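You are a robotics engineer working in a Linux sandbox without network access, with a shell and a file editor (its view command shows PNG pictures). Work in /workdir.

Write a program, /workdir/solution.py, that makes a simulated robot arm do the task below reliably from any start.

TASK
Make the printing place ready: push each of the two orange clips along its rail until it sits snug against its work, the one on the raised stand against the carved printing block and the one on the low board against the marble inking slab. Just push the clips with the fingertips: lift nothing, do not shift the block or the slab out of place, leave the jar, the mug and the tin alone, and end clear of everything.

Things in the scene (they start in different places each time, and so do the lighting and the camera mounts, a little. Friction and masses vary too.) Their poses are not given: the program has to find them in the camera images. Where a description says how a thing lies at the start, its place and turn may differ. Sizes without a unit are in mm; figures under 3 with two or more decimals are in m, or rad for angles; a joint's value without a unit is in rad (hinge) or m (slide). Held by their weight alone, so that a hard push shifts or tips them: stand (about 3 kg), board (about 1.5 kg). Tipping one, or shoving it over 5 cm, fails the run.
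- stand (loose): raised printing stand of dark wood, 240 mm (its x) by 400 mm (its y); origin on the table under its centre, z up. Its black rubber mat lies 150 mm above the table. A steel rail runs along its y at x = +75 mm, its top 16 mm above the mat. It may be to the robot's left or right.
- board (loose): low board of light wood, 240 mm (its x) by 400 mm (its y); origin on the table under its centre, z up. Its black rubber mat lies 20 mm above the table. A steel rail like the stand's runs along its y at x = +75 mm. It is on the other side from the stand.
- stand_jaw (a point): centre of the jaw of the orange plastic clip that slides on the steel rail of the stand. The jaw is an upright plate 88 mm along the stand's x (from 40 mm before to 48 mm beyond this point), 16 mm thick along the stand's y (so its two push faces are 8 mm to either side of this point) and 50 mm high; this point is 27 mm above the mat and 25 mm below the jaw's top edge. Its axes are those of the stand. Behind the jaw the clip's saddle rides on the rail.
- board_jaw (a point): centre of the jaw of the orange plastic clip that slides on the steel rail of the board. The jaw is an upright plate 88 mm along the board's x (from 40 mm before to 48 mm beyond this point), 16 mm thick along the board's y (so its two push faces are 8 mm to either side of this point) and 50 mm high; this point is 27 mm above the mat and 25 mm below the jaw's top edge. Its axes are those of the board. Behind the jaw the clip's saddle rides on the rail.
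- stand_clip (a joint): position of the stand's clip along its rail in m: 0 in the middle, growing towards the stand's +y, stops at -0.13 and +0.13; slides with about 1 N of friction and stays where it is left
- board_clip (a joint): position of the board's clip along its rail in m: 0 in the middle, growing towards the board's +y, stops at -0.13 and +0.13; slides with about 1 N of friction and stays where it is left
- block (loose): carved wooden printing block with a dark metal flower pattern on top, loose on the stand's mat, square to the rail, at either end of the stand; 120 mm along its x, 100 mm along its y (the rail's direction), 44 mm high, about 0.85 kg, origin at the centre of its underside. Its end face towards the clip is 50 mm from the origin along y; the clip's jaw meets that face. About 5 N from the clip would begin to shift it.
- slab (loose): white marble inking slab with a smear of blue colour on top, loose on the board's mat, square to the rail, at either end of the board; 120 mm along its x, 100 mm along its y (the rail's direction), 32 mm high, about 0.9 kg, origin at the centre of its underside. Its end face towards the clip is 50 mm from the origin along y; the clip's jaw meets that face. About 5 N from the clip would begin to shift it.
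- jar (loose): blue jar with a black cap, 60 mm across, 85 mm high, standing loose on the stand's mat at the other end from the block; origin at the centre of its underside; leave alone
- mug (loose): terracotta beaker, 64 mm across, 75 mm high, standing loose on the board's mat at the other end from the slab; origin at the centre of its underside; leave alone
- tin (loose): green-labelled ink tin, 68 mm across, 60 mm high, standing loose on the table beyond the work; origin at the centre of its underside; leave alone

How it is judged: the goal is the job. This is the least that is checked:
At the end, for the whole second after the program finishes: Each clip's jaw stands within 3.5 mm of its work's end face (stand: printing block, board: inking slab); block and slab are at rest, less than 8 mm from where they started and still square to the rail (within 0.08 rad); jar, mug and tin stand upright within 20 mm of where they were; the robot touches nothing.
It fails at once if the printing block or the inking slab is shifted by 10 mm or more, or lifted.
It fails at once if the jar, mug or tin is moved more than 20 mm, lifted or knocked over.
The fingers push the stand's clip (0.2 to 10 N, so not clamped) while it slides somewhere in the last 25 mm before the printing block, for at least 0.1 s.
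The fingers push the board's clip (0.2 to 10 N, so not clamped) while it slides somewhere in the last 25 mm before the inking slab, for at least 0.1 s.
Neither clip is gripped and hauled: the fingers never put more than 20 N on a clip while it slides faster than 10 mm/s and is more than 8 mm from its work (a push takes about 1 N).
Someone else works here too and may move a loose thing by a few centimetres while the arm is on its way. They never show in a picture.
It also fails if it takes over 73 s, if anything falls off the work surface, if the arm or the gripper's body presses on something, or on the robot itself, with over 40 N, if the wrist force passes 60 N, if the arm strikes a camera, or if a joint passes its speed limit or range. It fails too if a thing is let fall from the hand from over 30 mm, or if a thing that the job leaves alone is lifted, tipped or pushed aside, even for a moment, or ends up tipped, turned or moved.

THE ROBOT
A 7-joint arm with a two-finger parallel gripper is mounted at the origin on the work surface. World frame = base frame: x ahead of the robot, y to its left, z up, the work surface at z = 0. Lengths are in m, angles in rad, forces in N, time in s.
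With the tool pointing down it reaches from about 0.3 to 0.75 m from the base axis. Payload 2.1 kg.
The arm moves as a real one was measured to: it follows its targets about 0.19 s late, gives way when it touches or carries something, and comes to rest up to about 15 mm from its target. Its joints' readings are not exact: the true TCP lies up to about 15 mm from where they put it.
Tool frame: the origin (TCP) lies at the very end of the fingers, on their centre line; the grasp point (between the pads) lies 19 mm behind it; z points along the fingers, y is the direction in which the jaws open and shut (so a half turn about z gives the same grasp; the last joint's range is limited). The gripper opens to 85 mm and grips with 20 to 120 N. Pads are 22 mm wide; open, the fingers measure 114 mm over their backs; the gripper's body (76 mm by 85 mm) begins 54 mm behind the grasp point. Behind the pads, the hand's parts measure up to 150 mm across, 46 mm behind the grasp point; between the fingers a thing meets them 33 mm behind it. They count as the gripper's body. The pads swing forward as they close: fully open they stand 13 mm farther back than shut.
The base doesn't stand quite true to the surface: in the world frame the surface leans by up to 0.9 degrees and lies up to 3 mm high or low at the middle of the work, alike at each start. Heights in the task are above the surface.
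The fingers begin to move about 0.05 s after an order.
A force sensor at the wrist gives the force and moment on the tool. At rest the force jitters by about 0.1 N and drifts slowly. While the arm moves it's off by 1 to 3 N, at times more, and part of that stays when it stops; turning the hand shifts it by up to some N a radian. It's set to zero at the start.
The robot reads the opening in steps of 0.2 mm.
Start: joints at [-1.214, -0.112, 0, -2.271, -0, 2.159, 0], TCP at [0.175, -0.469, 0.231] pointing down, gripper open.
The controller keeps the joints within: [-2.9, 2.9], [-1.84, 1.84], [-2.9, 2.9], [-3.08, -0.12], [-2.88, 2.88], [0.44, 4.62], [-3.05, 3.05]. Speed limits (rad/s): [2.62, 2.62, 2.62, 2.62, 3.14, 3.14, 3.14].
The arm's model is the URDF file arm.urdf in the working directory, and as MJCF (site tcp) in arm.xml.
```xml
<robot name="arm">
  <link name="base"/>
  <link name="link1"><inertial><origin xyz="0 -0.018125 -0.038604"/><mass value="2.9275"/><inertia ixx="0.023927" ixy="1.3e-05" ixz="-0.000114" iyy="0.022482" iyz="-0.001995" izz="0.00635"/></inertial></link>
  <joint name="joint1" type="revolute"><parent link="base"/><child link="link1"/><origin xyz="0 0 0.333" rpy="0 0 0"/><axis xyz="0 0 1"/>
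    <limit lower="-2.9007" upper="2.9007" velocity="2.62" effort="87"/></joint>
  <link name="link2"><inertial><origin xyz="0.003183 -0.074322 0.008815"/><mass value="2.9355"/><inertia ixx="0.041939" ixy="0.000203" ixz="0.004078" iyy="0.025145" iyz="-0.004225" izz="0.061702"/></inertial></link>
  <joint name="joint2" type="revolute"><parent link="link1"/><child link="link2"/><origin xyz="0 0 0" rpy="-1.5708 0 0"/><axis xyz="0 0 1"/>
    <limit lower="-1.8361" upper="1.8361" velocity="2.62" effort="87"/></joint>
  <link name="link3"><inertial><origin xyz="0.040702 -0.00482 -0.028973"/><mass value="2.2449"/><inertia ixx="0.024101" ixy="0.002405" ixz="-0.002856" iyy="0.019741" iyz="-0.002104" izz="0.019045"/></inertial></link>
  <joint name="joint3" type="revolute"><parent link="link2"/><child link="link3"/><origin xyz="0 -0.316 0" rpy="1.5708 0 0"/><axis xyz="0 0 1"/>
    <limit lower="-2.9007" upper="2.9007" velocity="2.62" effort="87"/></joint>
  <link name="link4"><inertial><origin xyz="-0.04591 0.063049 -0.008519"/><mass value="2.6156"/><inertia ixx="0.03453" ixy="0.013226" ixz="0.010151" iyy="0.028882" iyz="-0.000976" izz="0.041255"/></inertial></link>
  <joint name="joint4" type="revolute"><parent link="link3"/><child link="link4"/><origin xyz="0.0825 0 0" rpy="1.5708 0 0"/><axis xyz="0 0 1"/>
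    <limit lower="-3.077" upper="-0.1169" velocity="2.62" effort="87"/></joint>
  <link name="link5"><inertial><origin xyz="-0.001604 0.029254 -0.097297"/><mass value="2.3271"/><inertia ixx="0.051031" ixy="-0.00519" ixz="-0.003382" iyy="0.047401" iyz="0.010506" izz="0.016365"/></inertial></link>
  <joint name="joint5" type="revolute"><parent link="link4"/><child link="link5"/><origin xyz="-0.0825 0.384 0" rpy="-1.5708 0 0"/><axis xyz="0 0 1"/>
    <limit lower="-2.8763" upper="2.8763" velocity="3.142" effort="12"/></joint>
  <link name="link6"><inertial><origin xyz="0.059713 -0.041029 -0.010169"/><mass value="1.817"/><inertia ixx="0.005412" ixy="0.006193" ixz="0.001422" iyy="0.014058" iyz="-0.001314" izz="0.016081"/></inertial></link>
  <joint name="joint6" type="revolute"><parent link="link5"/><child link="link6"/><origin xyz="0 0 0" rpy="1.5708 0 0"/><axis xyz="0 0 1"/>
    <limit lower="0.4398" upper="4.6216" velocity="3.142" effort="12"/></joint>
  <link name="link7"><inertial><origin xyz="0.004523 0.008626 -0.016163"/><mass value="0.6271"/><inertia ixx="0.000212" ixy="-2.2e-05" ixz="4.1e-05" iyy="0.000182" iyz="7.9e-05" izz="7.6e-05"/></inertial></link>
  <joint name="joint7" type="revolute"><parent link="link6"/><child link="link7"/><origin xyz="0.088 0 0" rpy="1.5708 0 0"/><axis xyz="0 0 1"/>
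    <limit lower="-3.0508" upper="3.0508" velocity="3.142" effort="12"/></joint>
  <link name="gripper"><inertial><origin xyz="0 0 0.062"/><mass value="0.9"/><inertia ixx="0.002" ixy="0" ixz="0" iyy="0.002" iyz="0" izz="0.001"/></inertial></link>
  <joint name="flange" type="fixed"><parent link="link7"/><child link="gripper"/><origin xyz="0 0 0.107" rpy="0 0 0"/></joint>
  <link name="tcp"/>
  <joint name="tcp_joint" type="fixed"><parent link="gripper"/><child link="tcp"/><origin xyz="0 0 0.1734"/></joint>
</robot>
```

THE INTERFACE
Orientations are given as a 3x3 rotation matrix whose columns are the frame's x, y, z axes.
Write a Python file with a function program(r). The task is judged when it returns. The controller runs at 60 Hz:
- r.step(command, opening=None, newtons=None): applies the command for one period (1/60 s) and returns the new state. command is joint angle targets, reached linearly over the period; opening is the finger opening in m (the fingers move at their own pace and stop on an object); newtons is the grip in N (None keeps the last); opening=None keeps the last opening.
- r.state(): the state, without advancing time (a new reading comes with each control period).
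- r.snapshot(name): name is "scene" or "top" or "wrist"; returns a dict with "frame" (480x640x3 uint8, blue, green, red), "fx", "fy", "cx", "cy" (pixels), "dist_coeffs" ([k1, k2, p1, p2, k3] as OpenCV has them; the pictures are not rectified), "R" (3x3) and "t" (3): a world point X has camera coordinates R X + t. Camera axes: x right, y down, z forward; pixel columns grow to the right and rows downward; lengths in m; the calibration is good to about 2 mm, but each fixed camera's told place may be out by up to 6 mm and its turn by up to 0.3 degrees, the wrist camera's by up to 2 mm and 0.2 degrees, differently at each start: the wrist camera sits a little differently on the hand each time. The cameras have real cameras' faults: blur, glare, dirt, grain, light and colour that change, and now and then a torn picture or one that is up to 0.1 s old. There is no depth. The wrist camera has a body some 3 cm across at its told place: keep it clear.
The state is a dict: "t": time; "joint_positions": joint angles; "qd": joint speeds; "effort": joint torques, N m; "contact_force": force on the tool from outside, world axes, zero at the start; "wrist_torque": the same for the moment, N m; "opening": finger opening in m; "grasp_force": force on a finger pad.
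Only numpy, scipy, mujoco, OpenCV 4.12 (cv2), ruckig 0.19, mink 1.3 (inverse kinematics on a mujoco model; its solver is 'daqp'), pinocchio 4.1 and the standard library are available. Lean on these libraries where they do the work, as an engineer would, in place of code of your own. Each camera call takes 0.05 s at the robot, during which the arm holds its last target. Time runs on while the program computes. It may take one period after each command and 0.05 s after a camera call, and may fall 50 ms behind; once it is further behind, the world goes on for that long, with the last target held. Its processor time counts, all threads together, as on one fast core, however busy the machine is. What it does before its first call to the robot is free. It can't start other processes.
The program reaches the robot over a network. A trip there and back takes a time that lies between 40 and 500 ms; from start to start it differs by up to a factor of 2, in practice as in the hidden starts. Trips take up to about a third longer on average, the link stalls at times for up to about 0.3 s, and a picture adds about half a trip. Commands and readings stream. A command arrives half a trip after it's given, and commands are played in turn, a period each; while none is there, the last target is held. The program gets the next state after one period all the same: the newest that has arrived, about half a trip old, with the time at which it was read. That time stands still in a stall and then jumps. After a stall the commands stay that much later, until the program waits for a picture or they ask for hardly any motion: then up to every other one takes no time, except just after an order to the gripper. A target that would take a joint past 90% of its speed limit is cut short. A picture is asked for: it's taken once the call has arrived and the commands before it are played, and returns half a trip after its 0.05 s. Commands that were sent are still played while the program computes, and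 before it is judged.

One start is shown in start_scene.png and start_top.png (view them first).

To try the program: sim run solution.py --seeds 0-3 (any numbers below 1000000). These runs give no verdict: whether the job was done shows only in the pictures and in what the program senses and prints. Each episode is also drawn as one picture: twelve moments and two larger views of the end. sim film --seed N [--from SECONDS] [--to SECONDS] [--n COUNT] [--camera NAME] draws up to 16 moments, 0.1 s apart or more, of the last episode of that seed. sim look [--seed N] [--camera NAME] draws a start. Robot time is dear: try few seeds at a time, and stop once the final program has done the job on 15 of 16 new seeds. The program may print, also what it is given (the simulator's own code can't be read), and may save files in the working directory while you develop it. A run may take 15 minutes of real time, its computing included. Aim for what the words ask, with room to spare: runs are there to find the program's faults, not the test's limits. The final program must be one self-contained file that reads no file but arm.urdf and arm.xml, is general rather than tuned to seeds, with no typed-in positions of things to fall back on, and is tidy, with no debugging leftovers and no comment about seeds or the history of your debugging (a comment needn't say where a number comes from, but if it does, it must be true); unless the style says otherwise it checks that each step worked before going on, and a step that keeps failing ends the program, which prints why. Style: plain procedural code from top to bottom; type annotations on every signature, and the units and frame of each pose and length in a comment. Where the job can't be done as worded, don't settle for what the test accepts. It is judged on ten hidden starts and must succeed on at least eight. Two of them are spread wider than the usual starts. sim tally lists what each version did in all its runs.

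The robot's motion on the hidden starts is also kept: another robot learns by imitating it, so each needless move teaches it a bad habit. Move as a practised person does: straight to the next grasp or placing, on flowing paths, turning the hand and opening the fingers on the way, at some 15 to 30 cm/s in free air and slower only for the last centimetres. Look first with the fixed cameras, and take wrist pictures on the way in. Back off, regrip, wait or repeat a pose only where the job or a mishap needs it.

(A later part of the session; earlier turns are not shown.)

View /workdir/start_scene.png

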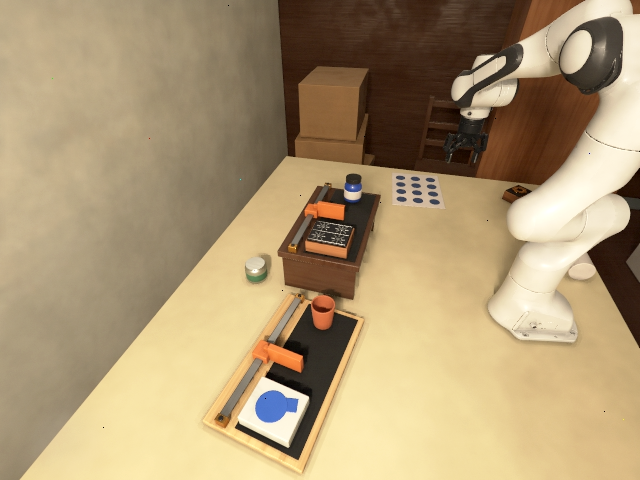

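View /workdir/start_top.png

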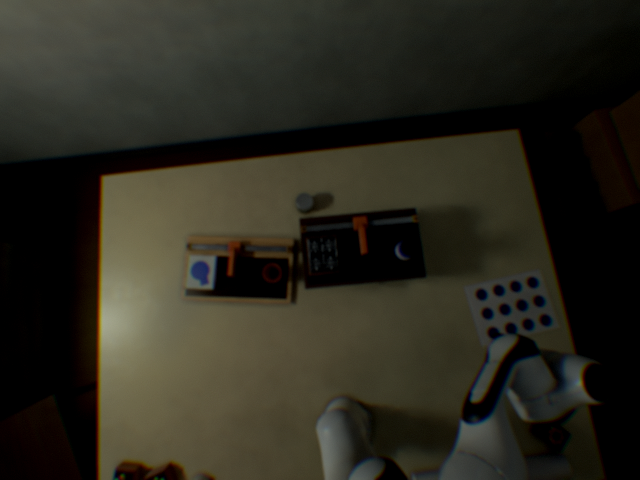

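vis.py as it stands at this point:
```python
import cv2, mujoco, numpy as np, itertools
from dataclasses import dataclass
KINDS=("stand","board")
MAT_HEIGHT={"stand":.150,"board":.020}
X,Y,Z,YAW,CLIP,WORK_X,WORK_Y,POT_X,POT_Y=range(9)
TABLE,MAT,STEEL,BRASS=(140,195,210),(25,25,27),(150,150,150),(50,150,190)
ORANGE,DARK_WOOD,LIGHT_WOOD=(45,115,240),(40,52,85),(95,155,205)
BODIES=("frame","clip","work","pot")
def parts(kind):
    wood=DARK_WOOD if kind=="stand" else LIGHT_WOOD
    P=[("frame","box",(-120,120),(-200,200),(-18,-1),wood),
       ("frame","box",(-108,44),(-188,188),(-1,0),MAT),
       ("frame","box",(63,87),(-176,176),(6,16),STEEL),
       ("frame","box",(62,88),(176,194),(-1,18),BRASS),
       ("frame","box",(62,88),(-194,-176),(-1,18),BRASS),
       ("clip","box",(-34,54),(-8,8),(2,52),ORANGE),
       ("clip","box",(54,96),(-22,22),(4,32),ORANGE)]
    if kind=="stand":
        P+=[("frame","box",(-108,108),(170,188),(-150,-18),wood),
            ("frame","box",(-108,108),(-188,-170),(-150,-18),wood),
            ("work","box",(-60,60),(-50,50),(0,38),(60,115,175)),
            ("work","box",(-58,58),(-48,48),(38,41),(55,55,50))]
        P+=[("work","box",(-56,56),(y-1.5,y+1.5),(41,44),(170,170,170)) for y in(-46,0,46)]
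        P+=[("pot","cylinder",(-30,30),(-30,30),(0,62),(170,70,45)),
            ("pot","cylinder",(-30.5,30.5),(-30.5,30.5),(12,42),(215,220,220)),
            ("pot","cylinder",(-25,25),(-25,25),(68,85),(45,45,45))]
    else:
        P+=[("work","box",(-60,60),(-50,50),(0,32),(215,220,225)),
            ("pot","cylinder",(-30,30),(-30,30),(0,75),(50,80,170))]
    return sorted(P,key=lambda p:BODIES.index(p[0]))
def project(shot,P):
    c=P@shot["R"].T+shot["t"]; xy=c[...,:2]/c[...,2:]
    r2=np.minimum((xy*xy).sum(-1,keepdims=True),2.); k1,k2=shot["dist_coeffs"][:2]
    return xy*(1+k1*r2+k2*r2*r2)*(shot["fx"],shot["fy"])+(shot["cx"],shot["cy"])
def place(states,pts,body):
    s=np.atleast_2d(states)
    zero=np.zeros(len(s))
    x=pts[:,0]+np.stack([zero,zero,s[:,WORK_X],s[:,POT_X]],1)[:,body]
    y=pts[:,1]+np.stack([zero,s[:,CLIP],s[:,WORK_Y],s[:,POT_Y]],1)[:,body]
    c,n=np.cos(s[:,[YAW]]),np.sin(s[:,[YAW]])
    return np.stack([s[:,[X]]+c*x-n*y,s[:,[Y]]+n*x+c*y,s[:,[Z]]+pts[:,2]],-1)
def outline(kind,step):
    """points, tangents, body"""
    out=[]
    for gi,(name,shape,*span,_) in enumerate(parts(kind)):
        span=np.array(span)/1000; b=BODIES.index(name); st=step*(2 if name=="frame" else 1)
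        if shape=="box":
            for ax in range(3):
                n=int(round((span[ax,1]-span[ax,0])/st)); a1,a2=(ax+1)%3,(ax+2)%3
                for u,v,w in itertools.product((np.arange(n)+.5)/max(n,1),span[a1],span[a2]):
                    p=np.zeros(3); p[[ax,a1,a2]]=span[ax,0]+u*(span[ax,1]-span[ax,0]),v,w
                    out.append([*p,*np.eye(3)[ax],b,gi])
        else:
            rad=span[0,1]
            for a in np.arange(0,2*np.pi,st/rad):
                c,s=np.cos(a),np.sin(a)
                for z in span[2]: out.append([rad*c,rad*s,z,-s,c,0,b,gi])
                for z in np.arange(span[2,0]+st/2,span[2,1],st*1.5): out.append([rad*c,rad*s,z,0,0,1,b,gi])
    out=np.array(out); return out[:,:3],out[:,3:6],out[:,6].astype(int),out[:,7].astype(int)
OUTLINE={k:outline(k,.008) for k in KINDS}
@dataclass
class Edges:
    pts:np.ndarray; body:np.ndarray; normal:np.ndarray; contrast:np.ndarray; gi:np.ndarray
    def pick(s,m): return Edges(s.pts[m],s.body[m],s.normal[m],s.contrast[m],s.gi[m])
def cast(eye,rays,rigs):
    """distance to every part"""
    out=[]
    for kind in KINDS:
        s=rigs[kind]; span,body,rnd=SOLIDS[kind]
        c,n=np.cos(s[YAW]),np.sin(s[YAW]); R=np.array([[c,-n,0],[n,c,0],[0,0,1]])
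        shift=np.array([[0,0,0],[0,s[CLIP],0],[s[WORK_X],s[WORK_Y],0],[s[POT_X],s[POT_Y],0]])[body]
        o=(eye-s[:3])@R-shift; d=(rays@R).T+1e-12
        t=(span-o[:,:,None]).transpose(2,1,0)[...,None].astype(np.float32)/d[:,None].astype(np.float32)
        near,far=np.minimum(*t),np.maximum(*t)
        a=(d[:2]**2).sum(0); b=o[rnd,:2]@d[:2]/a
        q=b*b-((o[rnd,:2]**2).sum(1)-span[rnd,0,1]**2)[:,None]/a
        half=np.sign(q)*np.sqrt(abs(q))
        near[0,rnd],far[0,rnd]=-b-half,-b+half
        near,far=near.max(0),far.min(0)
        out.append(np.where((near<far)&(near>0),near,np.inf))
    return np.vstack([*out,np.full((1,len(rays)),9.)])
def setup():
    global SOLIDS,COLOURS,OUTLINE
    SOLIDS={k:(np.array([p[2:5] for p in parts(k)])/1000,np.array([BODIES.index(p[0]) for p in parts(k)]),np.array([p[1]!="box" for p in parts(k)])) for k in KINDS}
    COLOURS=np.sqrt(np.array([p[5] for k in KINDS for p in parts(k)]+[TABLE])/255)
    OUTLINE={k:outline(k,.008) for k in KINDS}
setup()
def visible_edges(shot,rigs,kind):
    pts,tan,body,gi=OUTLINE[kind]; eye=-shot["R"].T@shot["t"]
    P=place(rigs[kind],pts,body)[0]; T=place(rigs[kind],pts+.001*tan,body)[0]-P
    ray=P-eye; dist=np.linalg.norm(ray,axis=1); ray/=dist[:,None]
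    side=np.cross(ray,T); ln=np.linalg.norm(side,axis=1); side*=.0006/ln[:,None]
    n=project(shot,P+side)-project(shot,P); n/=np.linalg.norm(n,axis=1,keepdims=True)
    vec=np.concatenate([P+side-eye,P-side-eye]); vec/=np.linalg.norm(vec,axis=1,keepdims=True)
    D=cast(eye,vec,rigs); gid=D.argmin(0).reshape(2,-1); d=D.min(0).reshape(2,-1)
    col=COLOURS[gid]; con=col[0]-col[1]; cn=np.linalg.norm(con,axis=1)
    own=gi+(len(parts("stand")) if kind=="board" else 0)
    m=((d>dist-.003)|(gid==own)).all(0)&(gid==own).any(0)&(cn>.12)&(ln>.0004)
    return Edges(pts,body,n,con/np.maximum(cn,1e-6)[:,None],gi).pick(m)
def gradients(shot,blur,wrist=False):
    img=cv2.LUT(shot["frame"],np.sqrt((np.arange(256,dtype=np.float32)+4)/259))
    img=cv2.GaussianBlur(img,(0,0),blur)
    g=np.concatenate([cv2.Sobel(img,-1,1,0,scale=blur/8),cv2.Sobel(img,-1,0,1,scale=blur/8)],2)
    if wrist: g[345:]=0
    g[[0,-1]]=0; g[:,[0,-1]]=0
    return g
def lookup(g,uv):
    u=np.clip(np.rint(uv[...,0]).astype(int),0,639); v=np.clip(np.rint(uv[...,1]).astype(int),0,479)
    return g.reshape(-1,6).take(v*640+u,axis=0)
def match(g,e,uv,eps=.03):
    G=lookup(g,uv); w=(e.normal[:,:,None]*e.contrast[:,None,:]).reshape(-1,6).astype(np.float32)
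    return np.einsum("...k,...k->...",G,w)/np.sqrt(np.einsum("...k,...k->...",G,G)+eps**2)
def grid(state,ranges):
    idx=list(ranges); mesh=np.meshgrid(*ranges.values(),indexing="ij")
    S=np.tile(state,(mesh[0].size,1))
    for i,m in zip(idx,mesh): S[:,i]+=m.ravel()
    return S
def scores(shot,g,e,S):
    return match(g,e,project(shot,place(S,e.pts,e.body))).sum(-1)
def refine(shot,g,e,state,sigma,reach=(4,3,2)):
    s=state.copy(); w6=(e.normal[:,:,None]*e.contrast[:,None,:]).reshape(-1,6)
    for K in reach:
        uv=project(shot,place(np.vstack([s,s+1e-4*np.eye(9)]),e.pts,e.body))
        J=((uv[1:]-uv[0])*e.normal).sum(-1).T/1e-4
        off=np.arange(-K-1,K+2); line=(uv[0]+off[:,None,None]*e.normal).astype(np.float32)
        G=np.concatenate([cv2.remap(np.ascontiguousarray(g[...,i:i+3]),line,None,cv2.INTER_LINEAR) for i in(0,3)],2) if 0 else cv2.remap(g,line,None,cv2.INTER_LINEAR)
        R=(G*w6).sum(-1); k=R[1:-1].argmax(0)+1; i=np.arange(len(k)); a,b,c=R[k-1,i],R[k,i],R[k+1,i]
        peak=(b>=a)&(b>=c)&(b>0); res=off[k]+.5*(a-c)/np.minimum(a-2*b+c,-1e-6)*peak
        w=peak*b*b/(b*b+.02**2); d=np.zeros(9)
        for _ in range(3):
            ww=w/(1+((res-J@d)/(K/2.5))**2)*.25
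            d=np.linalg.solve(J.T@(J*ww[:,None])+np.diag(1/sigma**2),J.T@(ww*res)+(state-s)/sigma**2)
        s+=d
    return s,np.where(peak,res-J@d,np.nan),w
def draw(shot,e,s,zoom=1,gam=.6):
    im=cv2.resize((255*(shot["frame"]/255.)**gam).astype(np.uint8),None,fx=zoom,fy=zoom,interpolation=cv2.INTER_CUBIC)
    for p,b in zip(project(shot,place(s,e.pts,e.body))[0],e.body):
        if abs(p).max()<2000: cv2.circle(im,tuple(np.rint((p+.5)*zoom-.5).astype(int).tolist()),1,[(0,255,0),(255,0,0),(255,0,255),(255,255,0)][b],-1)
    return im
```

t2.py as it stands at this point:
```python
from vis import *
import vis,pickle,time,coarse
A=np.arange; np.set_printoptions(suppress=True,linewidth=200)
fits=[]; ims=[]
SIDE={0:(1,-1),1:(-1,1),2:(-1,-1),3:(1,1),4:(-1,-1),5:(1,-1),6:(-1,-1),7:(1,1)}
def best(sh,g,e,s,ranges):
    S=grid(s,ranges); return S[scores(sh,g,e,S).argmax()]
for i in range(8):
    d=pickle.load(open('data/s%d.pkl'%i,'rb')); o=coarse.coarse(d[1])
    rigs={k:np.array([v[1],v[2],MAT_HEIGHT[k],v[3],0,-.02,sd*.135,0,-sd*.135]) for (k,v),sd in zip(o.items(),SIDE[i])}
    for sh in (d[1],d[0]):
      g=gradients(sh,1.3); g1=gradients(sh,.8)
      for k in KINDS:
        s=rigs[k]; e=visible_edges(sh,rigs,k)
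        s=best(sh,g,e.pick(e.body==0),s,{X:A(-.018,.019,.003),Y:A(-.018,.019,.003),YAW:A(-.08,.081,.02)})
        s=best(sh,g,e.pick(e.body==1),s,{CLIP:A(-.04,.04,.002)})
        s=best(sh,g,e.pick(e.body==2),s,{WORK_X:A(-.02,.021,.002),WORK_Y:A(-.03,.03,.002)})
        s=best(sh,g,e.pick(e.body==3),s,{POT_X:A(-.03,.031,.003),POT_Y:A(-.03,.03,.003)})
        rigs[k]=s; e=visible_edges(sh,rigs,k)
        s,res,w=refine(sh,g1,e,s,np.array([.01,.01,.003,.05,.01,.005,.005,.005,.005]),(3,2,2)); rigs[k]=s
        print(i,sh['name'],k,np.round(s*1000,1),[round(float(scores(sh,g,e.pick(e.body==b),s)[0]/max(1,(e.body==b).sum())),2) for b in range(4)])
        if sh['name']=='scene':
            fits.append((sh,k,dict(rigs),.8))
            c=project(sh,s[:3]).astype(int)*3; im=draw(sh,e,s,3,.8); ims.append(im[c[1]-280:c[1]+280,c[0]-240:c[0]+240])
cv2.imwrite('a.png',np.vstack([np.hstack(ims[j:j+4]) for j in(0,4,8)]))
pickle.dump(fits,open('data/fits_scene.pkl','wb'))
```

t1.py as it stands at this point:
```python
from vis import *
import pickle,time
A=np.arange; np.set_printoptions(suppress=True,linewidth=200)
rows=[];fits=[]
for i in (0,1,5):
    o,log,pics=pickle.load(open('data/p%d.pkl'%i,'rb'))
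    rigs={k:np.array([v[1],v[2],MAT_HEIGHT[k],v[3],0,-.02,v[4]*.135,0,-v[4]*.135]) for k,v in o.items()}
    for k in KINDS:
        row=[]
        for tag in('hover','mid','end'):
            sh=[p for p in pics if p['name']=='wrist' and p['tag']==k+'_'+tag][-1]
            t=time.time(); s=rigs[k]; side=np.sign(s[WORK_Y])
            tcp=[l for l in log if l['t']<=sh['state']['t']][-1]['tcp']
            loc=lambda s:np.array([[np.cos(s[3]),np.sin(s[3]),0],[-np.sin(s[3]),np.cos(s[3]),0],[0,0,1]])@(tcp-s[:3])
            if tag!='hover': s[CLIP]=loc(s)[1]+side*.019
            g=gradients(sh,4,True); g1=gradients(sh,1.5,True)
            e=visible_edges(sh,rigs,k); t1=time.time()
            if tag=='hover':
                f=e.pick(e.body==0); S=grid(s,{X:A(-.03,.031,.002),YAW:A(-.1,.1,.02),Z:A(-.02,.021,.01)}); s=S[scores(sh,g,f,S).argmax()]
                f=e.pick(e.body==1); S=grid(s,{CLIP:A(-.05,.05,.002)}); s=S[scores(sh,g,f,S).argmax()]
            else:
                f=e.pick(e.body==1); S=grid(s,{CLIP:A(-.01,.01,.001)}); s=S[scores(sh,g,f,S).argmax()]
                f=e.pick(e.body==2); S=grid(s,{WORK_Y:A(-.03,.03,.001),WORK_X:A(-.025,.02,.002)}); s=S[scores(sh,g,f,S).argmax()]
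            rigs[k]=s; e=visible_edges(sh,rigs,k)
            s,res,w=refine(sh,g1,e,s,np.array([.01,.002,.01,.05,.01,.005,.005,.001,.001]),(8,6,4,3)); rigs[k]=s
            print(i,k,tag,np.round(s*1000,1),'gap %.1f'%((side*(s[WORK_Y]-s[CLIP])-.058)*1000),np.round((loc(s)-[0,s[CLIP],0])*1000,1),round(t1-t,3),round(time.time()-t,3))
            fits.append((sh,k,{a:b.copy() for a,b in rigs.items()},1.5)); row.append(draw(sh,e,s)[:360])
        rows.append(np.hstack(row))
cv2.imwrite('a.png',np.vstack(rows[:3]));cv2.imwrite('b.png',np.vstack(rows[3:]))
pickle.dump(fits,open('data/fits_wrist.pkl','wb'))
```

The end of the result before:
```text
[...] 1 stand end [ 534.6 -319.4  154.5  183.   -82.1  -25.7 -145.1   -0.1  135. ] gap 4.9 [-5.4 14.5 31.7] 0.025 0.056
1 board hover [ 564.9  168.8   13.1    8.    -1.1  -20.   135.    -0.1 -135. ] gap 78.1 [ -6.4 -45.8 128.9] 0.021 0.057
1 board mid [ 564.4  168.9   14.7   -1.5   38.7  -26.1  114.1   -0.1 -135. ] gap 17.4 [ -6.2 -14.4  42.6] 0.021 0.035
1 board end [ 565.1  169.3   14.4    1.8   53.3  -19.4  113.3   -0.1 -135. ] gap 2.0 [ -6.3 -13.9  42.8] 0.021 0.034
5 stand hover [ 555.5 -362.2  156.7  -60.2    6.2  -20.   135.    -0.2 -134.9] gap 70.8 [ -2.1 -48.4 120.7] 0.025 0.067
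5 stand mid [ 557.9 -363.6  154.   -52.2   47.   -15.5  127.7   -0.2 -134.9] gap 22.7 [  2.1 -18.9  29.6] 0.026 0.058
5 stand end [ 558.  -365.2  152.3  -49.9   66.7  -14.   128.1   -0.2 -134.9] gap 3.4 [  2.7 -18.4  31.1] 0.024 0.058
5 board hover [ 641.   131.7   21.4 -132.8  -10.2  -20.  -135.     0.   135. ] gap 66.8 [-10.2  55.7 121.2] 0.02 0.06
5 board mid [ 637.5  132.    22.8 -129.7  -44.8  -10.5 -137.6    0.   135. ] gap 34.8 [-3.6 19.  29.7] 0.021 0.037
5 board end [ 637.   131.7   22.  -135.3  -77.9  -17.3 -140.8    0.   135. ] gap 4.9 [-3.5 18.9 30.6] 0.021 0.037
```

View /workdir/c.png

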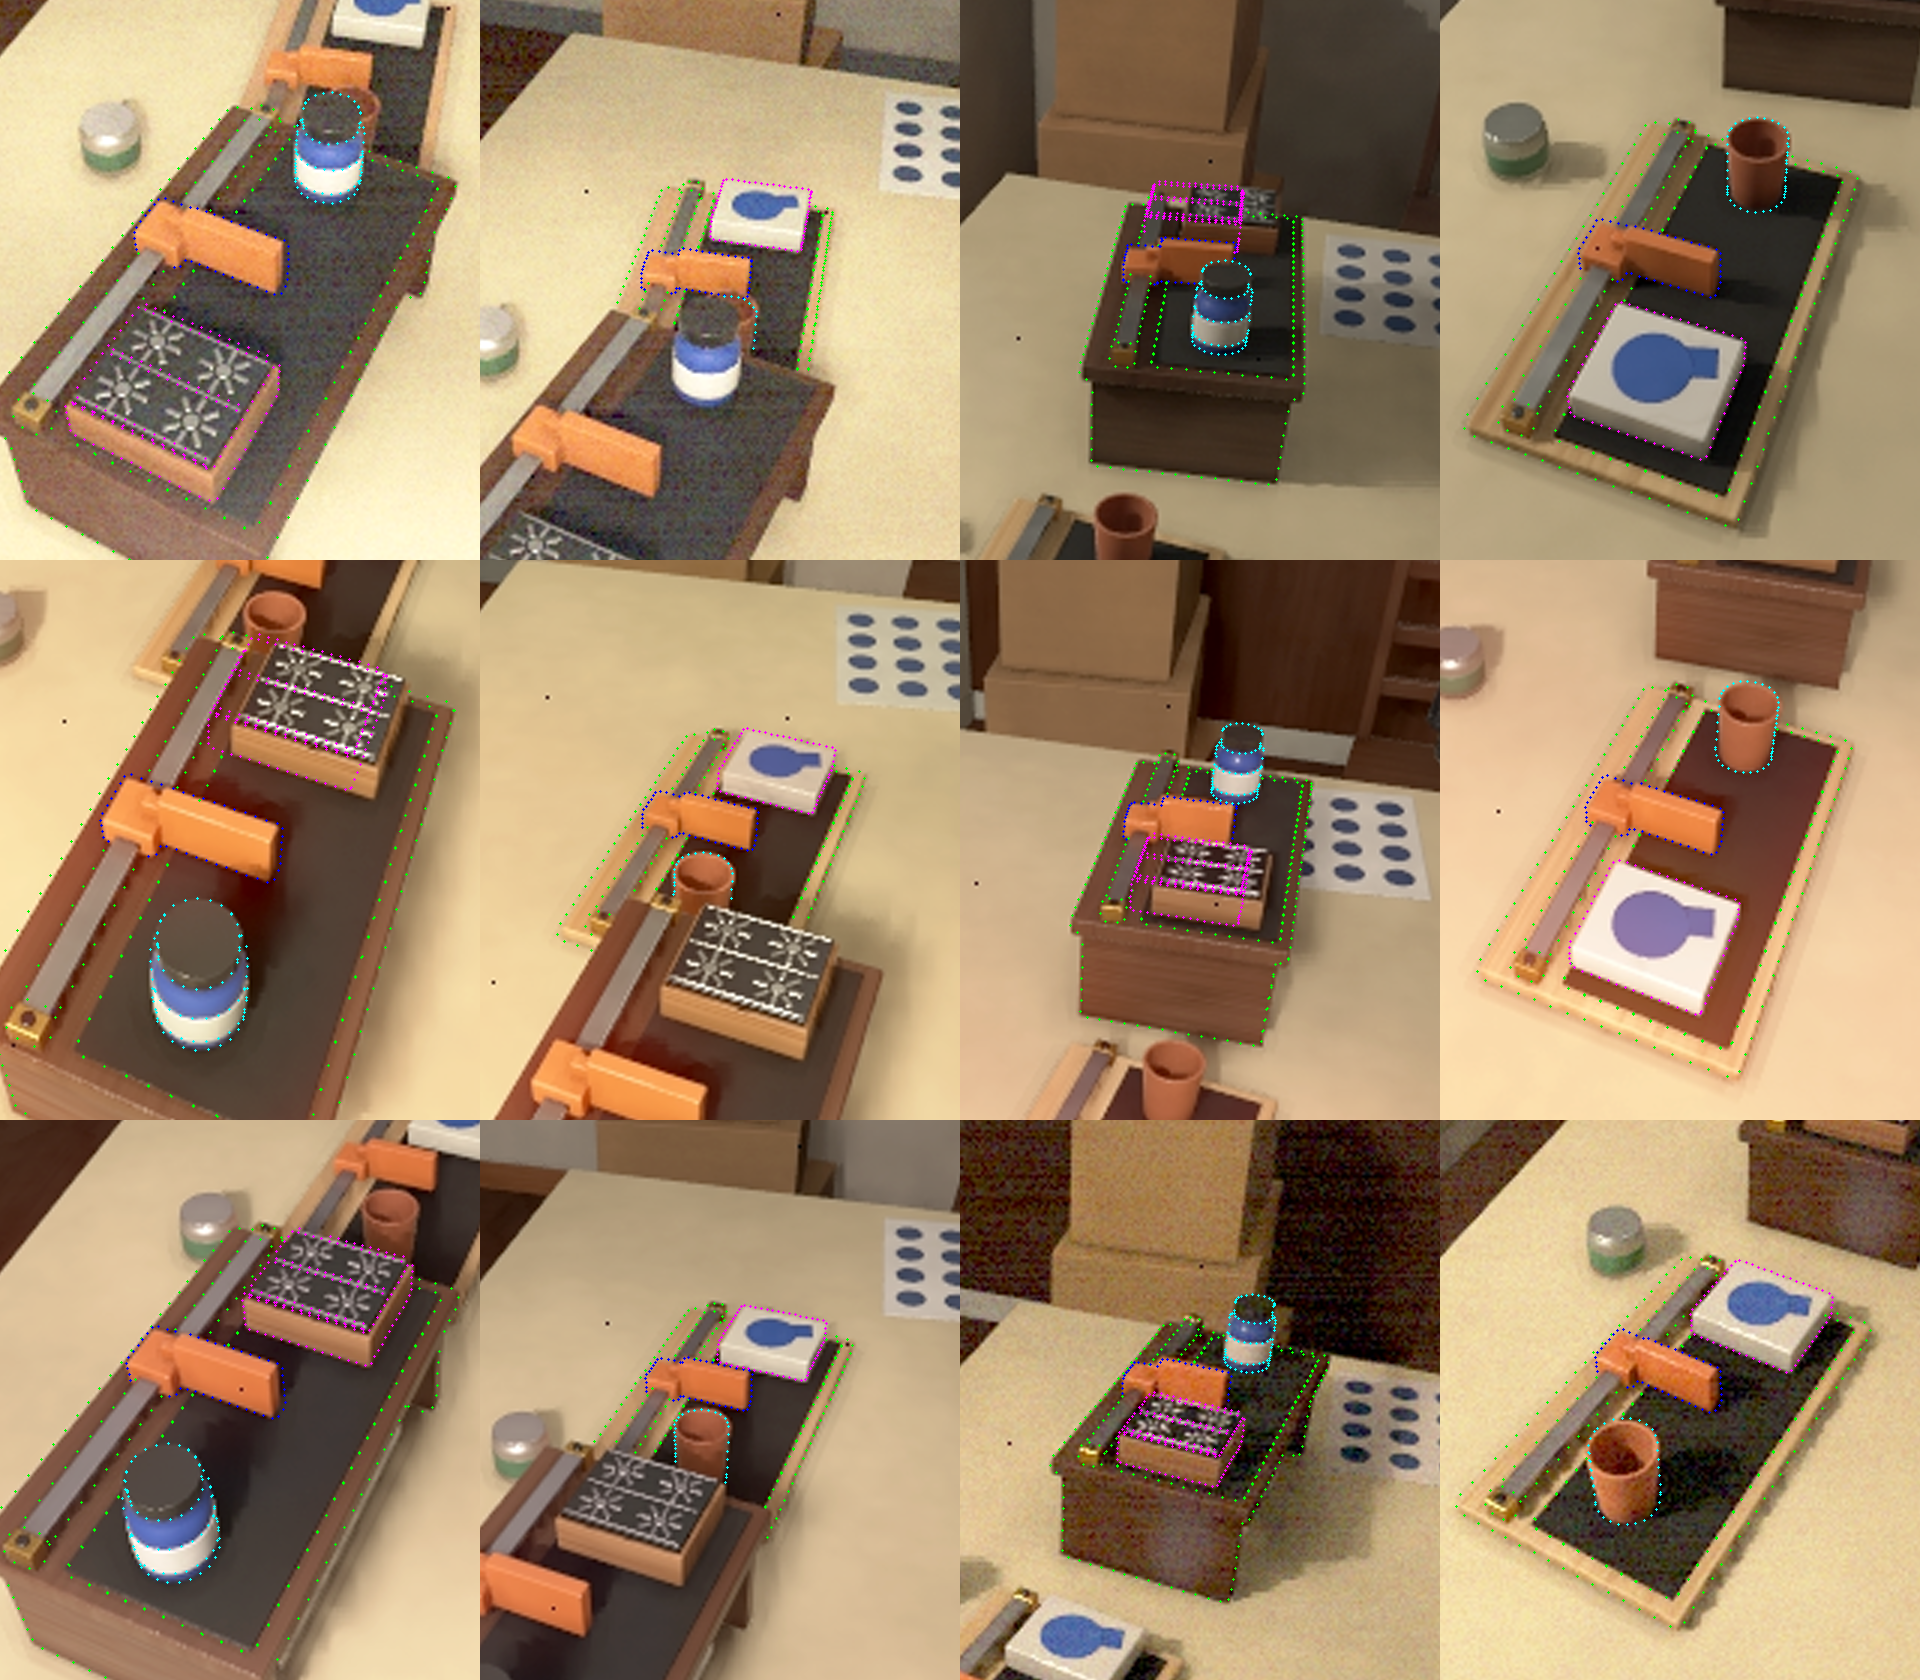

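```bash
cd /workdir; python - <<'E'
s=open('vis.py').read()
a=s.index('def parts(kind)'); b=s.index('def project(')
s=s[:a]+'''D=dict(px=120,py=200,pt=-1,pb=-18,m0=-108,m1=44,my=188,r0=63,r1=87,rb=6,ry=176,sy=194,s0=62,s1=88,st=18,j0=-34,j1=54,jy=8,jb=2,jt=52,c0=54,c1=96,cy=22,cb=4,ct=32,
 lx=108,ly=188,bx=60,by=50,bt=38,qx=58,qy=48,qt=41,ax=56,ay=46,aw=1.5,at=44,wx=60,wy=50,wt=32)
def parts(kind):
    globals().update({'_'+k:v for k,v in D.items()})
    wood=DARK_WOOD if kind=="stand" else LIGHT_WOOD
    P=[("frame","box",(-_px,_px),(-_py,_py),(_pb,_pt),wood),
       ("frame","box",(_m0,_m1),(-_my,_my),(-1,0),MAT),
       ("frame","box",(_r0,_r1),(-_ry,_ry),(_rb,16),STEEL),
       ("frame","box",(_s0,_s1),(_ry,_sy),(-1,_st),BRASS),
       ("frame","box",(_s0,_s1),(-_sy,-_ry),(-1,_st),BRASS),
       ("clip","box",(_j0,_j1),(-_jy,_jy),(_jb,_jt),ORANGE),
       ("clip","box",(_c0,_c1),(-_cy,_cy),(_cb,_ct),ORANGE)]
    if kind=="stand":
        P+=[("frame","box",(-_lx,_lx),(_ly-18,_ly),(-150,-18),wood),
            ("frame","box",(-_lx,_lx),(-_ly,-_ly+18),(-150,-18),wood),
            ("work","box",(-_bx,_bx),(-_by,_by),(0,_bt),(60,115,175)),
            ("work","box",(-_qx,_qx),(-_qy,_qy),(_bt,_qt),(62,62,58))]
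        P+=[("work","box",(-_ax,_ax),(y-_aw,y+_aw),(_qt,_at),(170,170,170)) for y in(-_ay,0,_ay)]
        P+=[("pot","cylinder",(-30,30),(-30,30),(0,62),(170,70,45)),
            ("pot","cylinder",(-30.5,30.5),(-30.5,30.5),(10,40),(215,220,220)),
            ("pot","cylinder",(-25,25),(-25,25),(68,85),(45,45,45))]
    else:
        P+=[("work","box",(-_wx,_wx),(-_wy,_wy),(0,_wt),(215,220,225)),
            ("pot","cylinder",(-30,30),(-30,30),(0,75),(50,80,170))]
    return sorted(P,key=lambda p:BODIES.index(p[0]))
'''+s[b:]
s=s.replace('side*=.0006/ln[:,None]','side*=(1.3*dist/shot["fx"]/ln)[:,None]').replace('d>dist-.003','d>dist*.985')
open('vis.py','w').write(s)
E
python t2.py | grep -E "stand"; python t1.py > /dev/null
cat > cal.py <<'E'
from vis import *
import vis,pickle
np.set_printoptions(suppress=True,linewidth=200)
F=pickle.load(open('data/fits_scene.pkl','rb'))+pickle.load(open('data/fits_wrist.pkl','rb'))
for sh,k,rigs,blur in F:
    if sh.get('tag','').endswith('end'):
        s=rigs[k]; s[WORK_Y]=s[CLIP]+np.sign(s[WORK_Y])*.058
G=[gradients(sh,b,b>1) for sh,k,r,b in F]
keys=list(D); d0=np.array([D[k] for k in keys],float); sig=np.array([.3 if k in('px','py','jt','wt','at','pt','bx','wx') else 2. for k in keys])
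def spans(k): return np.array([p[2:5] for p in parts(k)])/1000
for it in range(8):
    H=np.diag(1/sig**2); rhs=(d0-np.array([D[k] for k in keys]))/sig**2; gaps=[]
    dS={}
    for k in KINDS:
        b=spans(k); l=[]
        for q in keys: D[q]+=1; l.append(spans(k)-b); D[q]-=1
        dS[k]=(b,np.array(l))
    for (sh,k,rigs,blur),g in zip(F,G):
        e=visible_edges(sh,rigs,k); sg=np.array([.01,.002 if blur>1 else .01,.01,.05,.01,.01,.005,.005,.005])
        s,res,w=refine(sh,g,e,rigs[k],sg,(10,6,4) if blur>1 else (2,2)); rigs[k]=s
        ok=np.isfinite(res)&(e.body<3); e=e.pick(ok); res=res[ok]; w=w[ok]/(1+(res/(2 if blur>1 else .8))**2)*.1
        uv=project(sh,place(np.vstack([s,s+1e-4*np.eye(9)]),e.pts,e.body)); J=((uv[1:]-uv[0])*e.normal).sum(-1).T/1e-4
        b,l=dS[k]; u=(e.pts-b[e.gi,:,0])/(b[e.gi,:,1]-b[e.gi,:,0])
        K=np.array([((project(sh,place(s,e.pts+x[e.gi,:,0]*(1-u)+x[e.gi,:,1]*u,e.body))[0]-uv[0])*e.normal).sum(-1) for x in l]).T
        if sh.get('tag','').endswith('end'):
            sd=np.sign(s[WORK_Y]); gap=(sd*(s[WORK_Y]-s[CLIP])-.058)*1000; gaps.append(gap)
            row=np.zeros(9); row[WORK_Y]=sd*1000; row[CLIP]=-sd*1000
            if abs(gap)<5: J=np.vstack([J,row]); K=np.vstack([K,0*K[0]]); res=np.r_[res,-gap]; w=np.r_[w,10]
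        A=np.linalg.inv(J.T@(J*w[:,None])+np.diag(1/sg**2)); B=K.T@(J*w[:,None])
        H+=K.T@(K*w[:,None])-B@A@B.T; rhs+=K.T@(w*res)-B@A@(J.T@(w*res))
    for q,x in zip(keys,np.linalg.solve(H,rhs)): D[q]+=x
    D['pt']=min(D['pt'],-.5)
    vis.setup(); print(np.round(gaps,1))
print({q:(round(float(D[q]),1),round(float(x),1)) for q,x in zip(keys,np.sqrt(np.diag(np.linalg.inv(H))))})
rows=[draw(sh,visible_edges(sh,r,k),r[k])[:360] for sh,k,r,b in F if b>1]
cv2.imwrite('a.png',np.vstack([np.hstack(rows[j:j+3]) for j in range(0,18,3)]))
E
python cal.py
```

View /workdir/a.png

```text
0 top stand [ 535.   246.6  147.6 -164.1    1.8  -21.8  136.8  -13.8 -134.9] [0.77, 0.75, 0.47, 0.38]
0 scene stand [ 524.6  244.   145.5 -163.5   -7.3  -14.4  132.   -11.9 -145.8] [0.69, 0.67, 0.61, 0.6]
1 top stand [ 531.7 -326.7  147.6  154.7    7.4  -29.2 -128.   -27.1  133.7] [0.76, 0.83, 0.74, 0.57]
1 scene stand [ 535.4 -328.1  147.8  152.8    1.9  -24.4 -121.6  -25.9  123.5] [0.79, 0.64, 0.39, 0.69]
2 top stand [ 460.4  322.   147.2 -136.7   26.2  -27.5 -118.9  -18.2  136.2] [0.89, 0.74, 0.67, 0.39]
2 scene stand [ 451.6  326.1  143.3 -136.3   18.6  -21.  -125.2  -18.6  127.8] [0.82, 0.79, 0.52, 0.67]
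3 top stand [ 480.7 -345.8  148.6   28.     1.4  -25.8  120.8  -22.1 -127.9] [0.86, 0.83, 0.67, 0.46]
3 scene stand [ 482.  -338.9  150.1   27.1   -1.   -27.1  115.5  -22.1 -143.4] [0.72, 0.77, 0.54, 0.54]
4 top stand [ 595.7  274.1  148.3 -149.8    4.1  -21.3 -119.7  -24.   129.1] [0.84, 0.7, 0.34, 0.17]
4 scene stand [ 598.2  277.   146.7 -139.8   -1.9  -20.  -127.6  -19.4  135.7] [0.72, 0.76, 0.55, 0.69]
5 top stand [ 552.4 -362.2  148.7  -77.4   10.6  -17.   125.8  -20.4 -122.1] [0.77, 0.78, 0.36, 0.45]
5 scene stand [ 558.9 -365.1  150.   -65.1   10.5  -10.6  120.9  -18.  -139.6] [0.6, 0.66, 0.57, 0.61]
6 top stand [ 517.8  189.4  149.5  -36.6    3.5  -33.5 -119.1  -24.4  110.9] [0.84, 0.78, 0.88, 0.56]
6 scene stand [ 526.3  190.3  148.5  -37.    -0.   -30.9 -124.4  -24.9  110.3] [0.85, 0.86, 0.51, 0.72]
7 top stand [ 528.8 -284.5  148.3  -87.     0.   -21.2  119.1  -24.  -134. ] [0.88, 0.81, 0.47, 0.53]
7 scene stand [ 523.6 -280.5  149.3  -90.7    2.1  -18.4  115.4  -24.5 -139.1] [0.75, 0.72, 0.61, 0.76]
[ 2.5  1.9 -1.4  1.8  0.   1.7]
[ 1.9  0.3 -2.9  0.4  1.9  3.4]
[ 1.3 -0.7 -3.6 -0.6  1.4  2.5]
[ 1.2 -0.8 -3.9 -1.2  1.1  2.4]
[ 1.2 -0.7 -3.8 -1.   1.   2.5]
[ 1.1 -0.7 -3.8 -0.5  0.7  2.5]
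[ 1.  -0.8 -3.8 -0.6  0.6  2.3]
[ 1.1 -0.8 -3.9 -1.   0.8  2.3]
{'px': (119.8, 0.2), 'py': (200.0, 0.3), 'pt': (-1.3, 0.3), 'pb': (-20.0, 1.6), 'm0': (-107.8, 0.3), 'm1': (44.7, 0.3), 'my': (187.3, 0.8), 'r0': (66.0, 0.4), 'r1': (86.4, 0.3), 'rb': (12.2, 0.9), 'ry': (177.9, 1.2), 'sy': (194.6, 1.4), 's0': (61.7, 1.4), 's1': (87.7, 1.4), 'st': (18.4, 1.5), 'j0': (-33.8, 0.3), 'j1': (55.1, 1.7), 'jy': (8.1, 0.1), 'jb': (2.7, 1.0), 'jt': (52.0, 0.3), 'c0': (54.6, 0.5), 'c1': (97.0, 0.4), 'cy': (22.2, 0.2), 'cb': (5.0, 1.2), 'ct': (28.8, 0.7), 'lx': (110.1, 0.9), 'ly': (189.8, 1.0), 'bx': (60.0, 0.2), 'by': (50.8, 0.3), 'bt': (36.6, 0.6), 'qx': (56.6, 0.3), 'qy': (47.3, 0.3), 'qt': (41.4, 0.6), 'ax': (56.3, 1.1), 'ay': (43.9, 0.2), 'aw': (1.4, 0.1), 'at': (44.0, 0.3), 'wx': (59.9, 0.2), 'wy': (47.3, 0.3), 'wt': (32.0, 0.3)}
```

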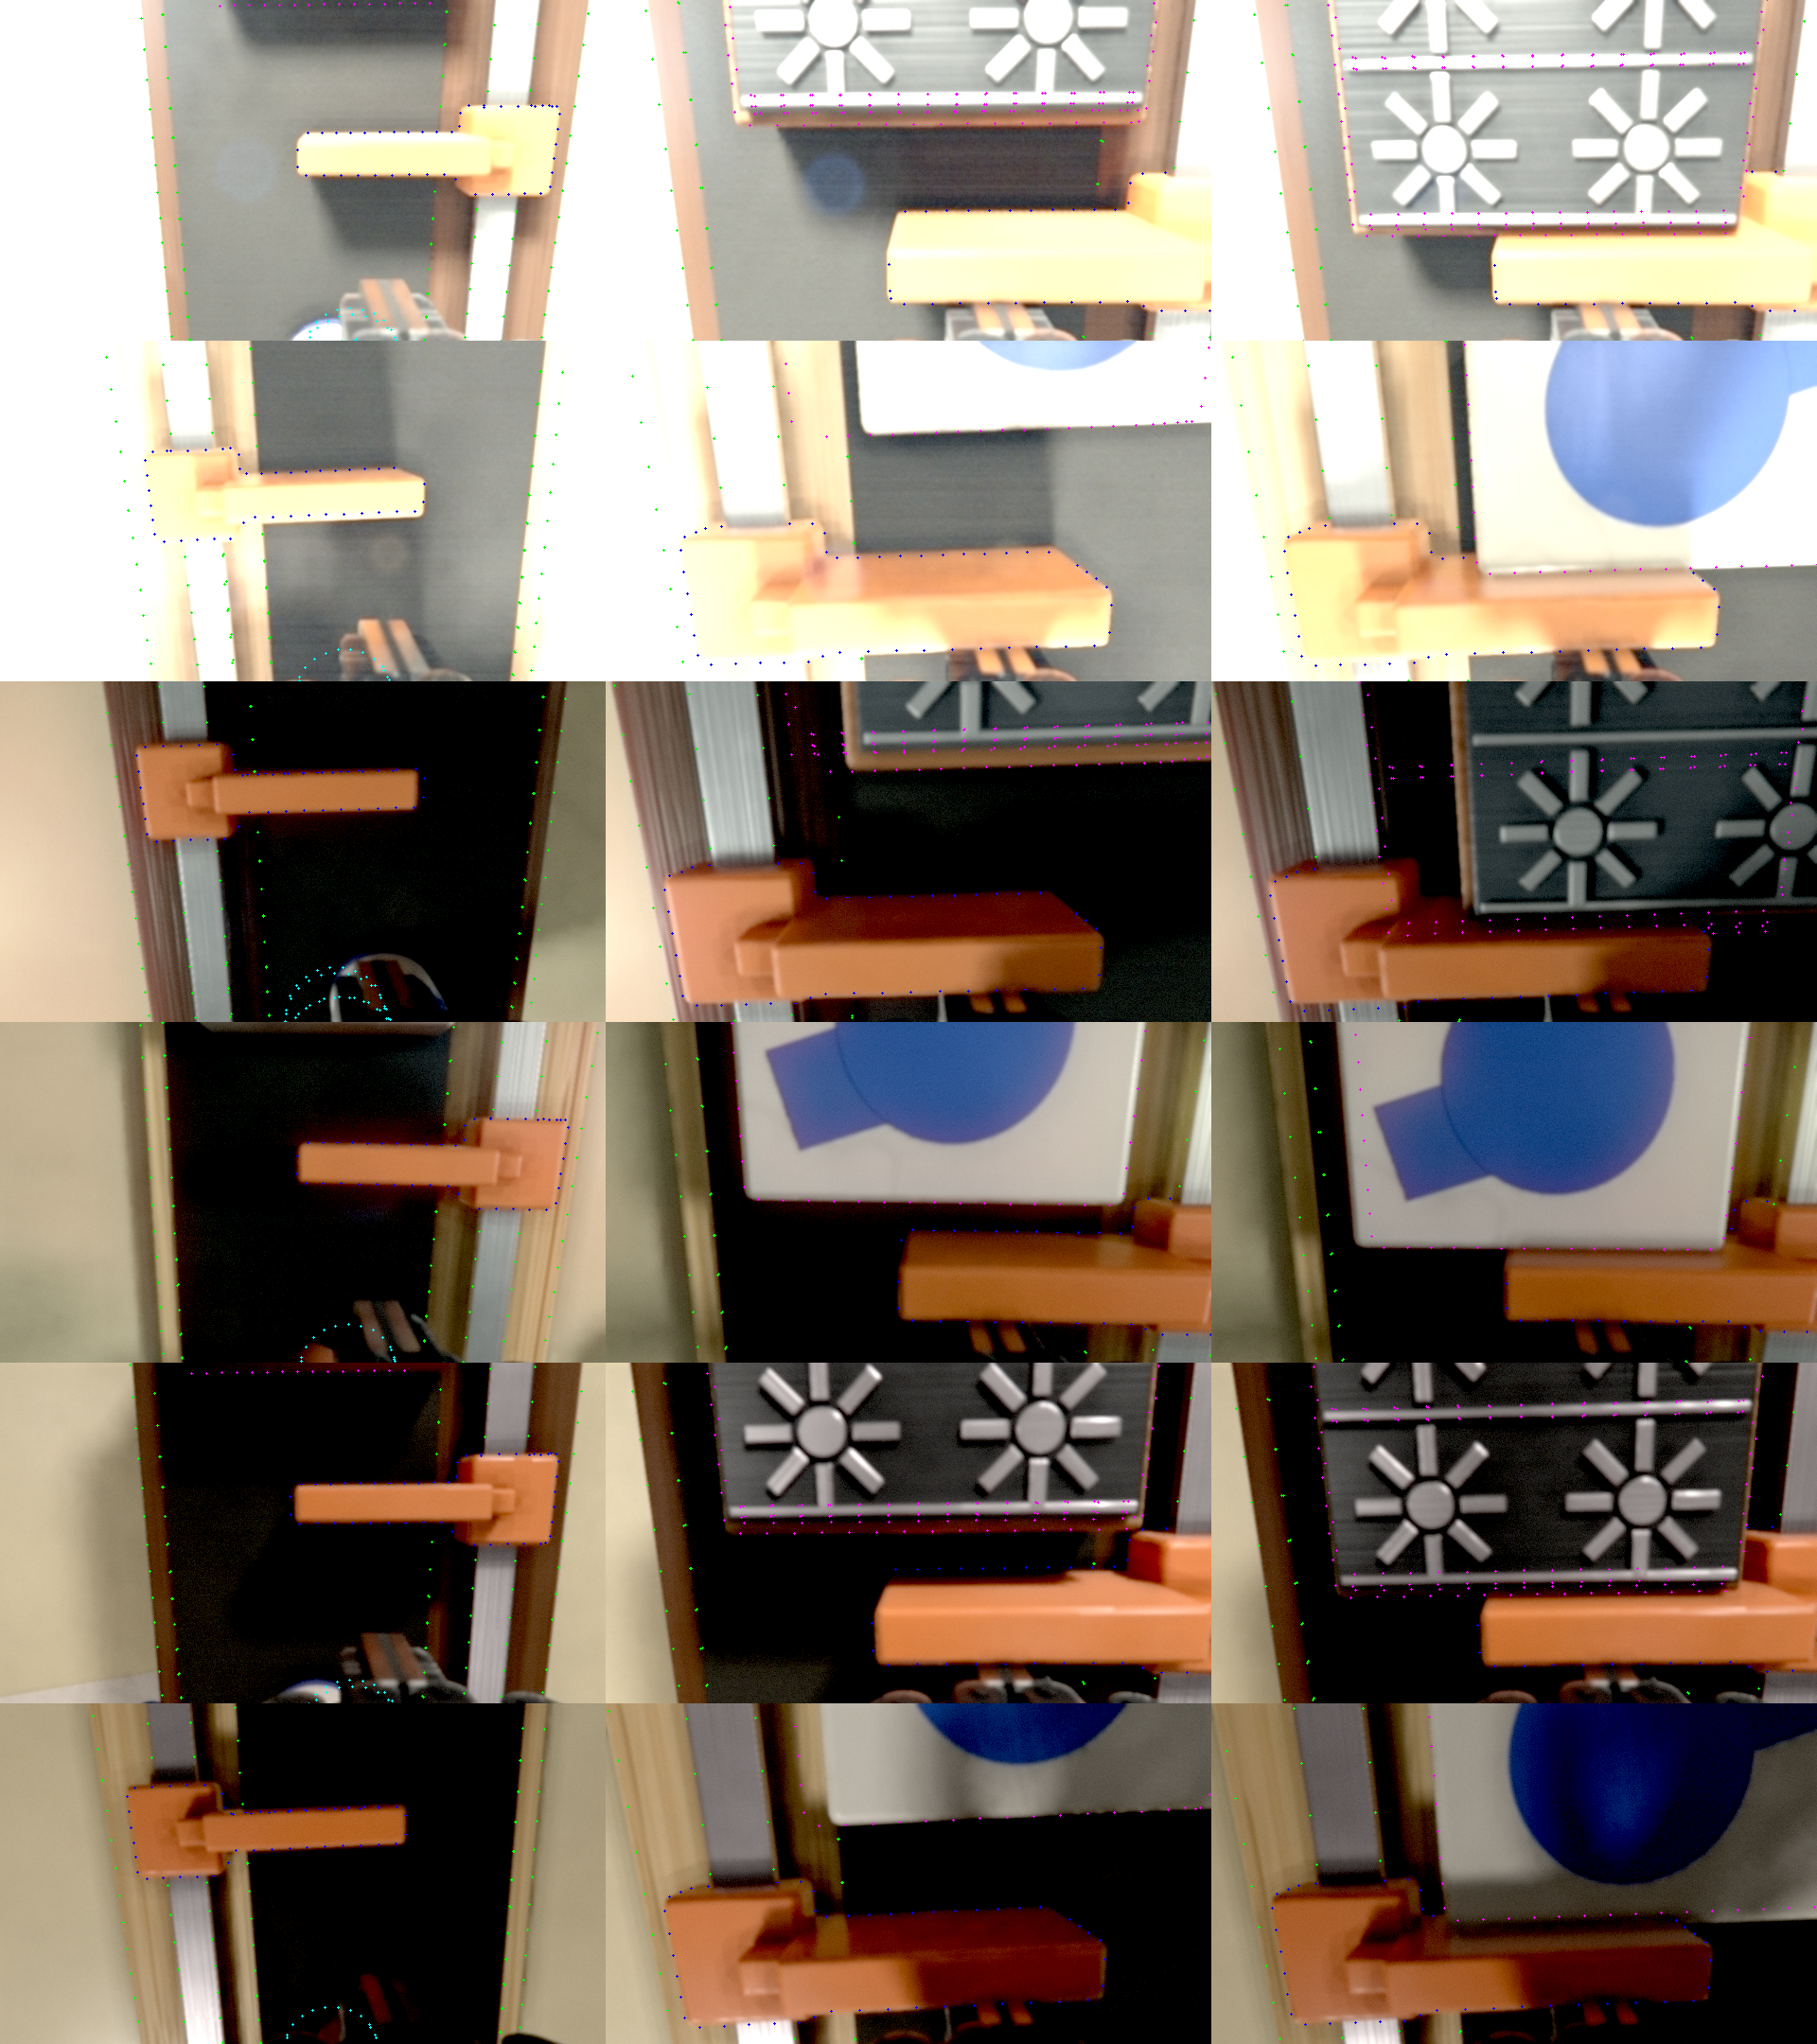

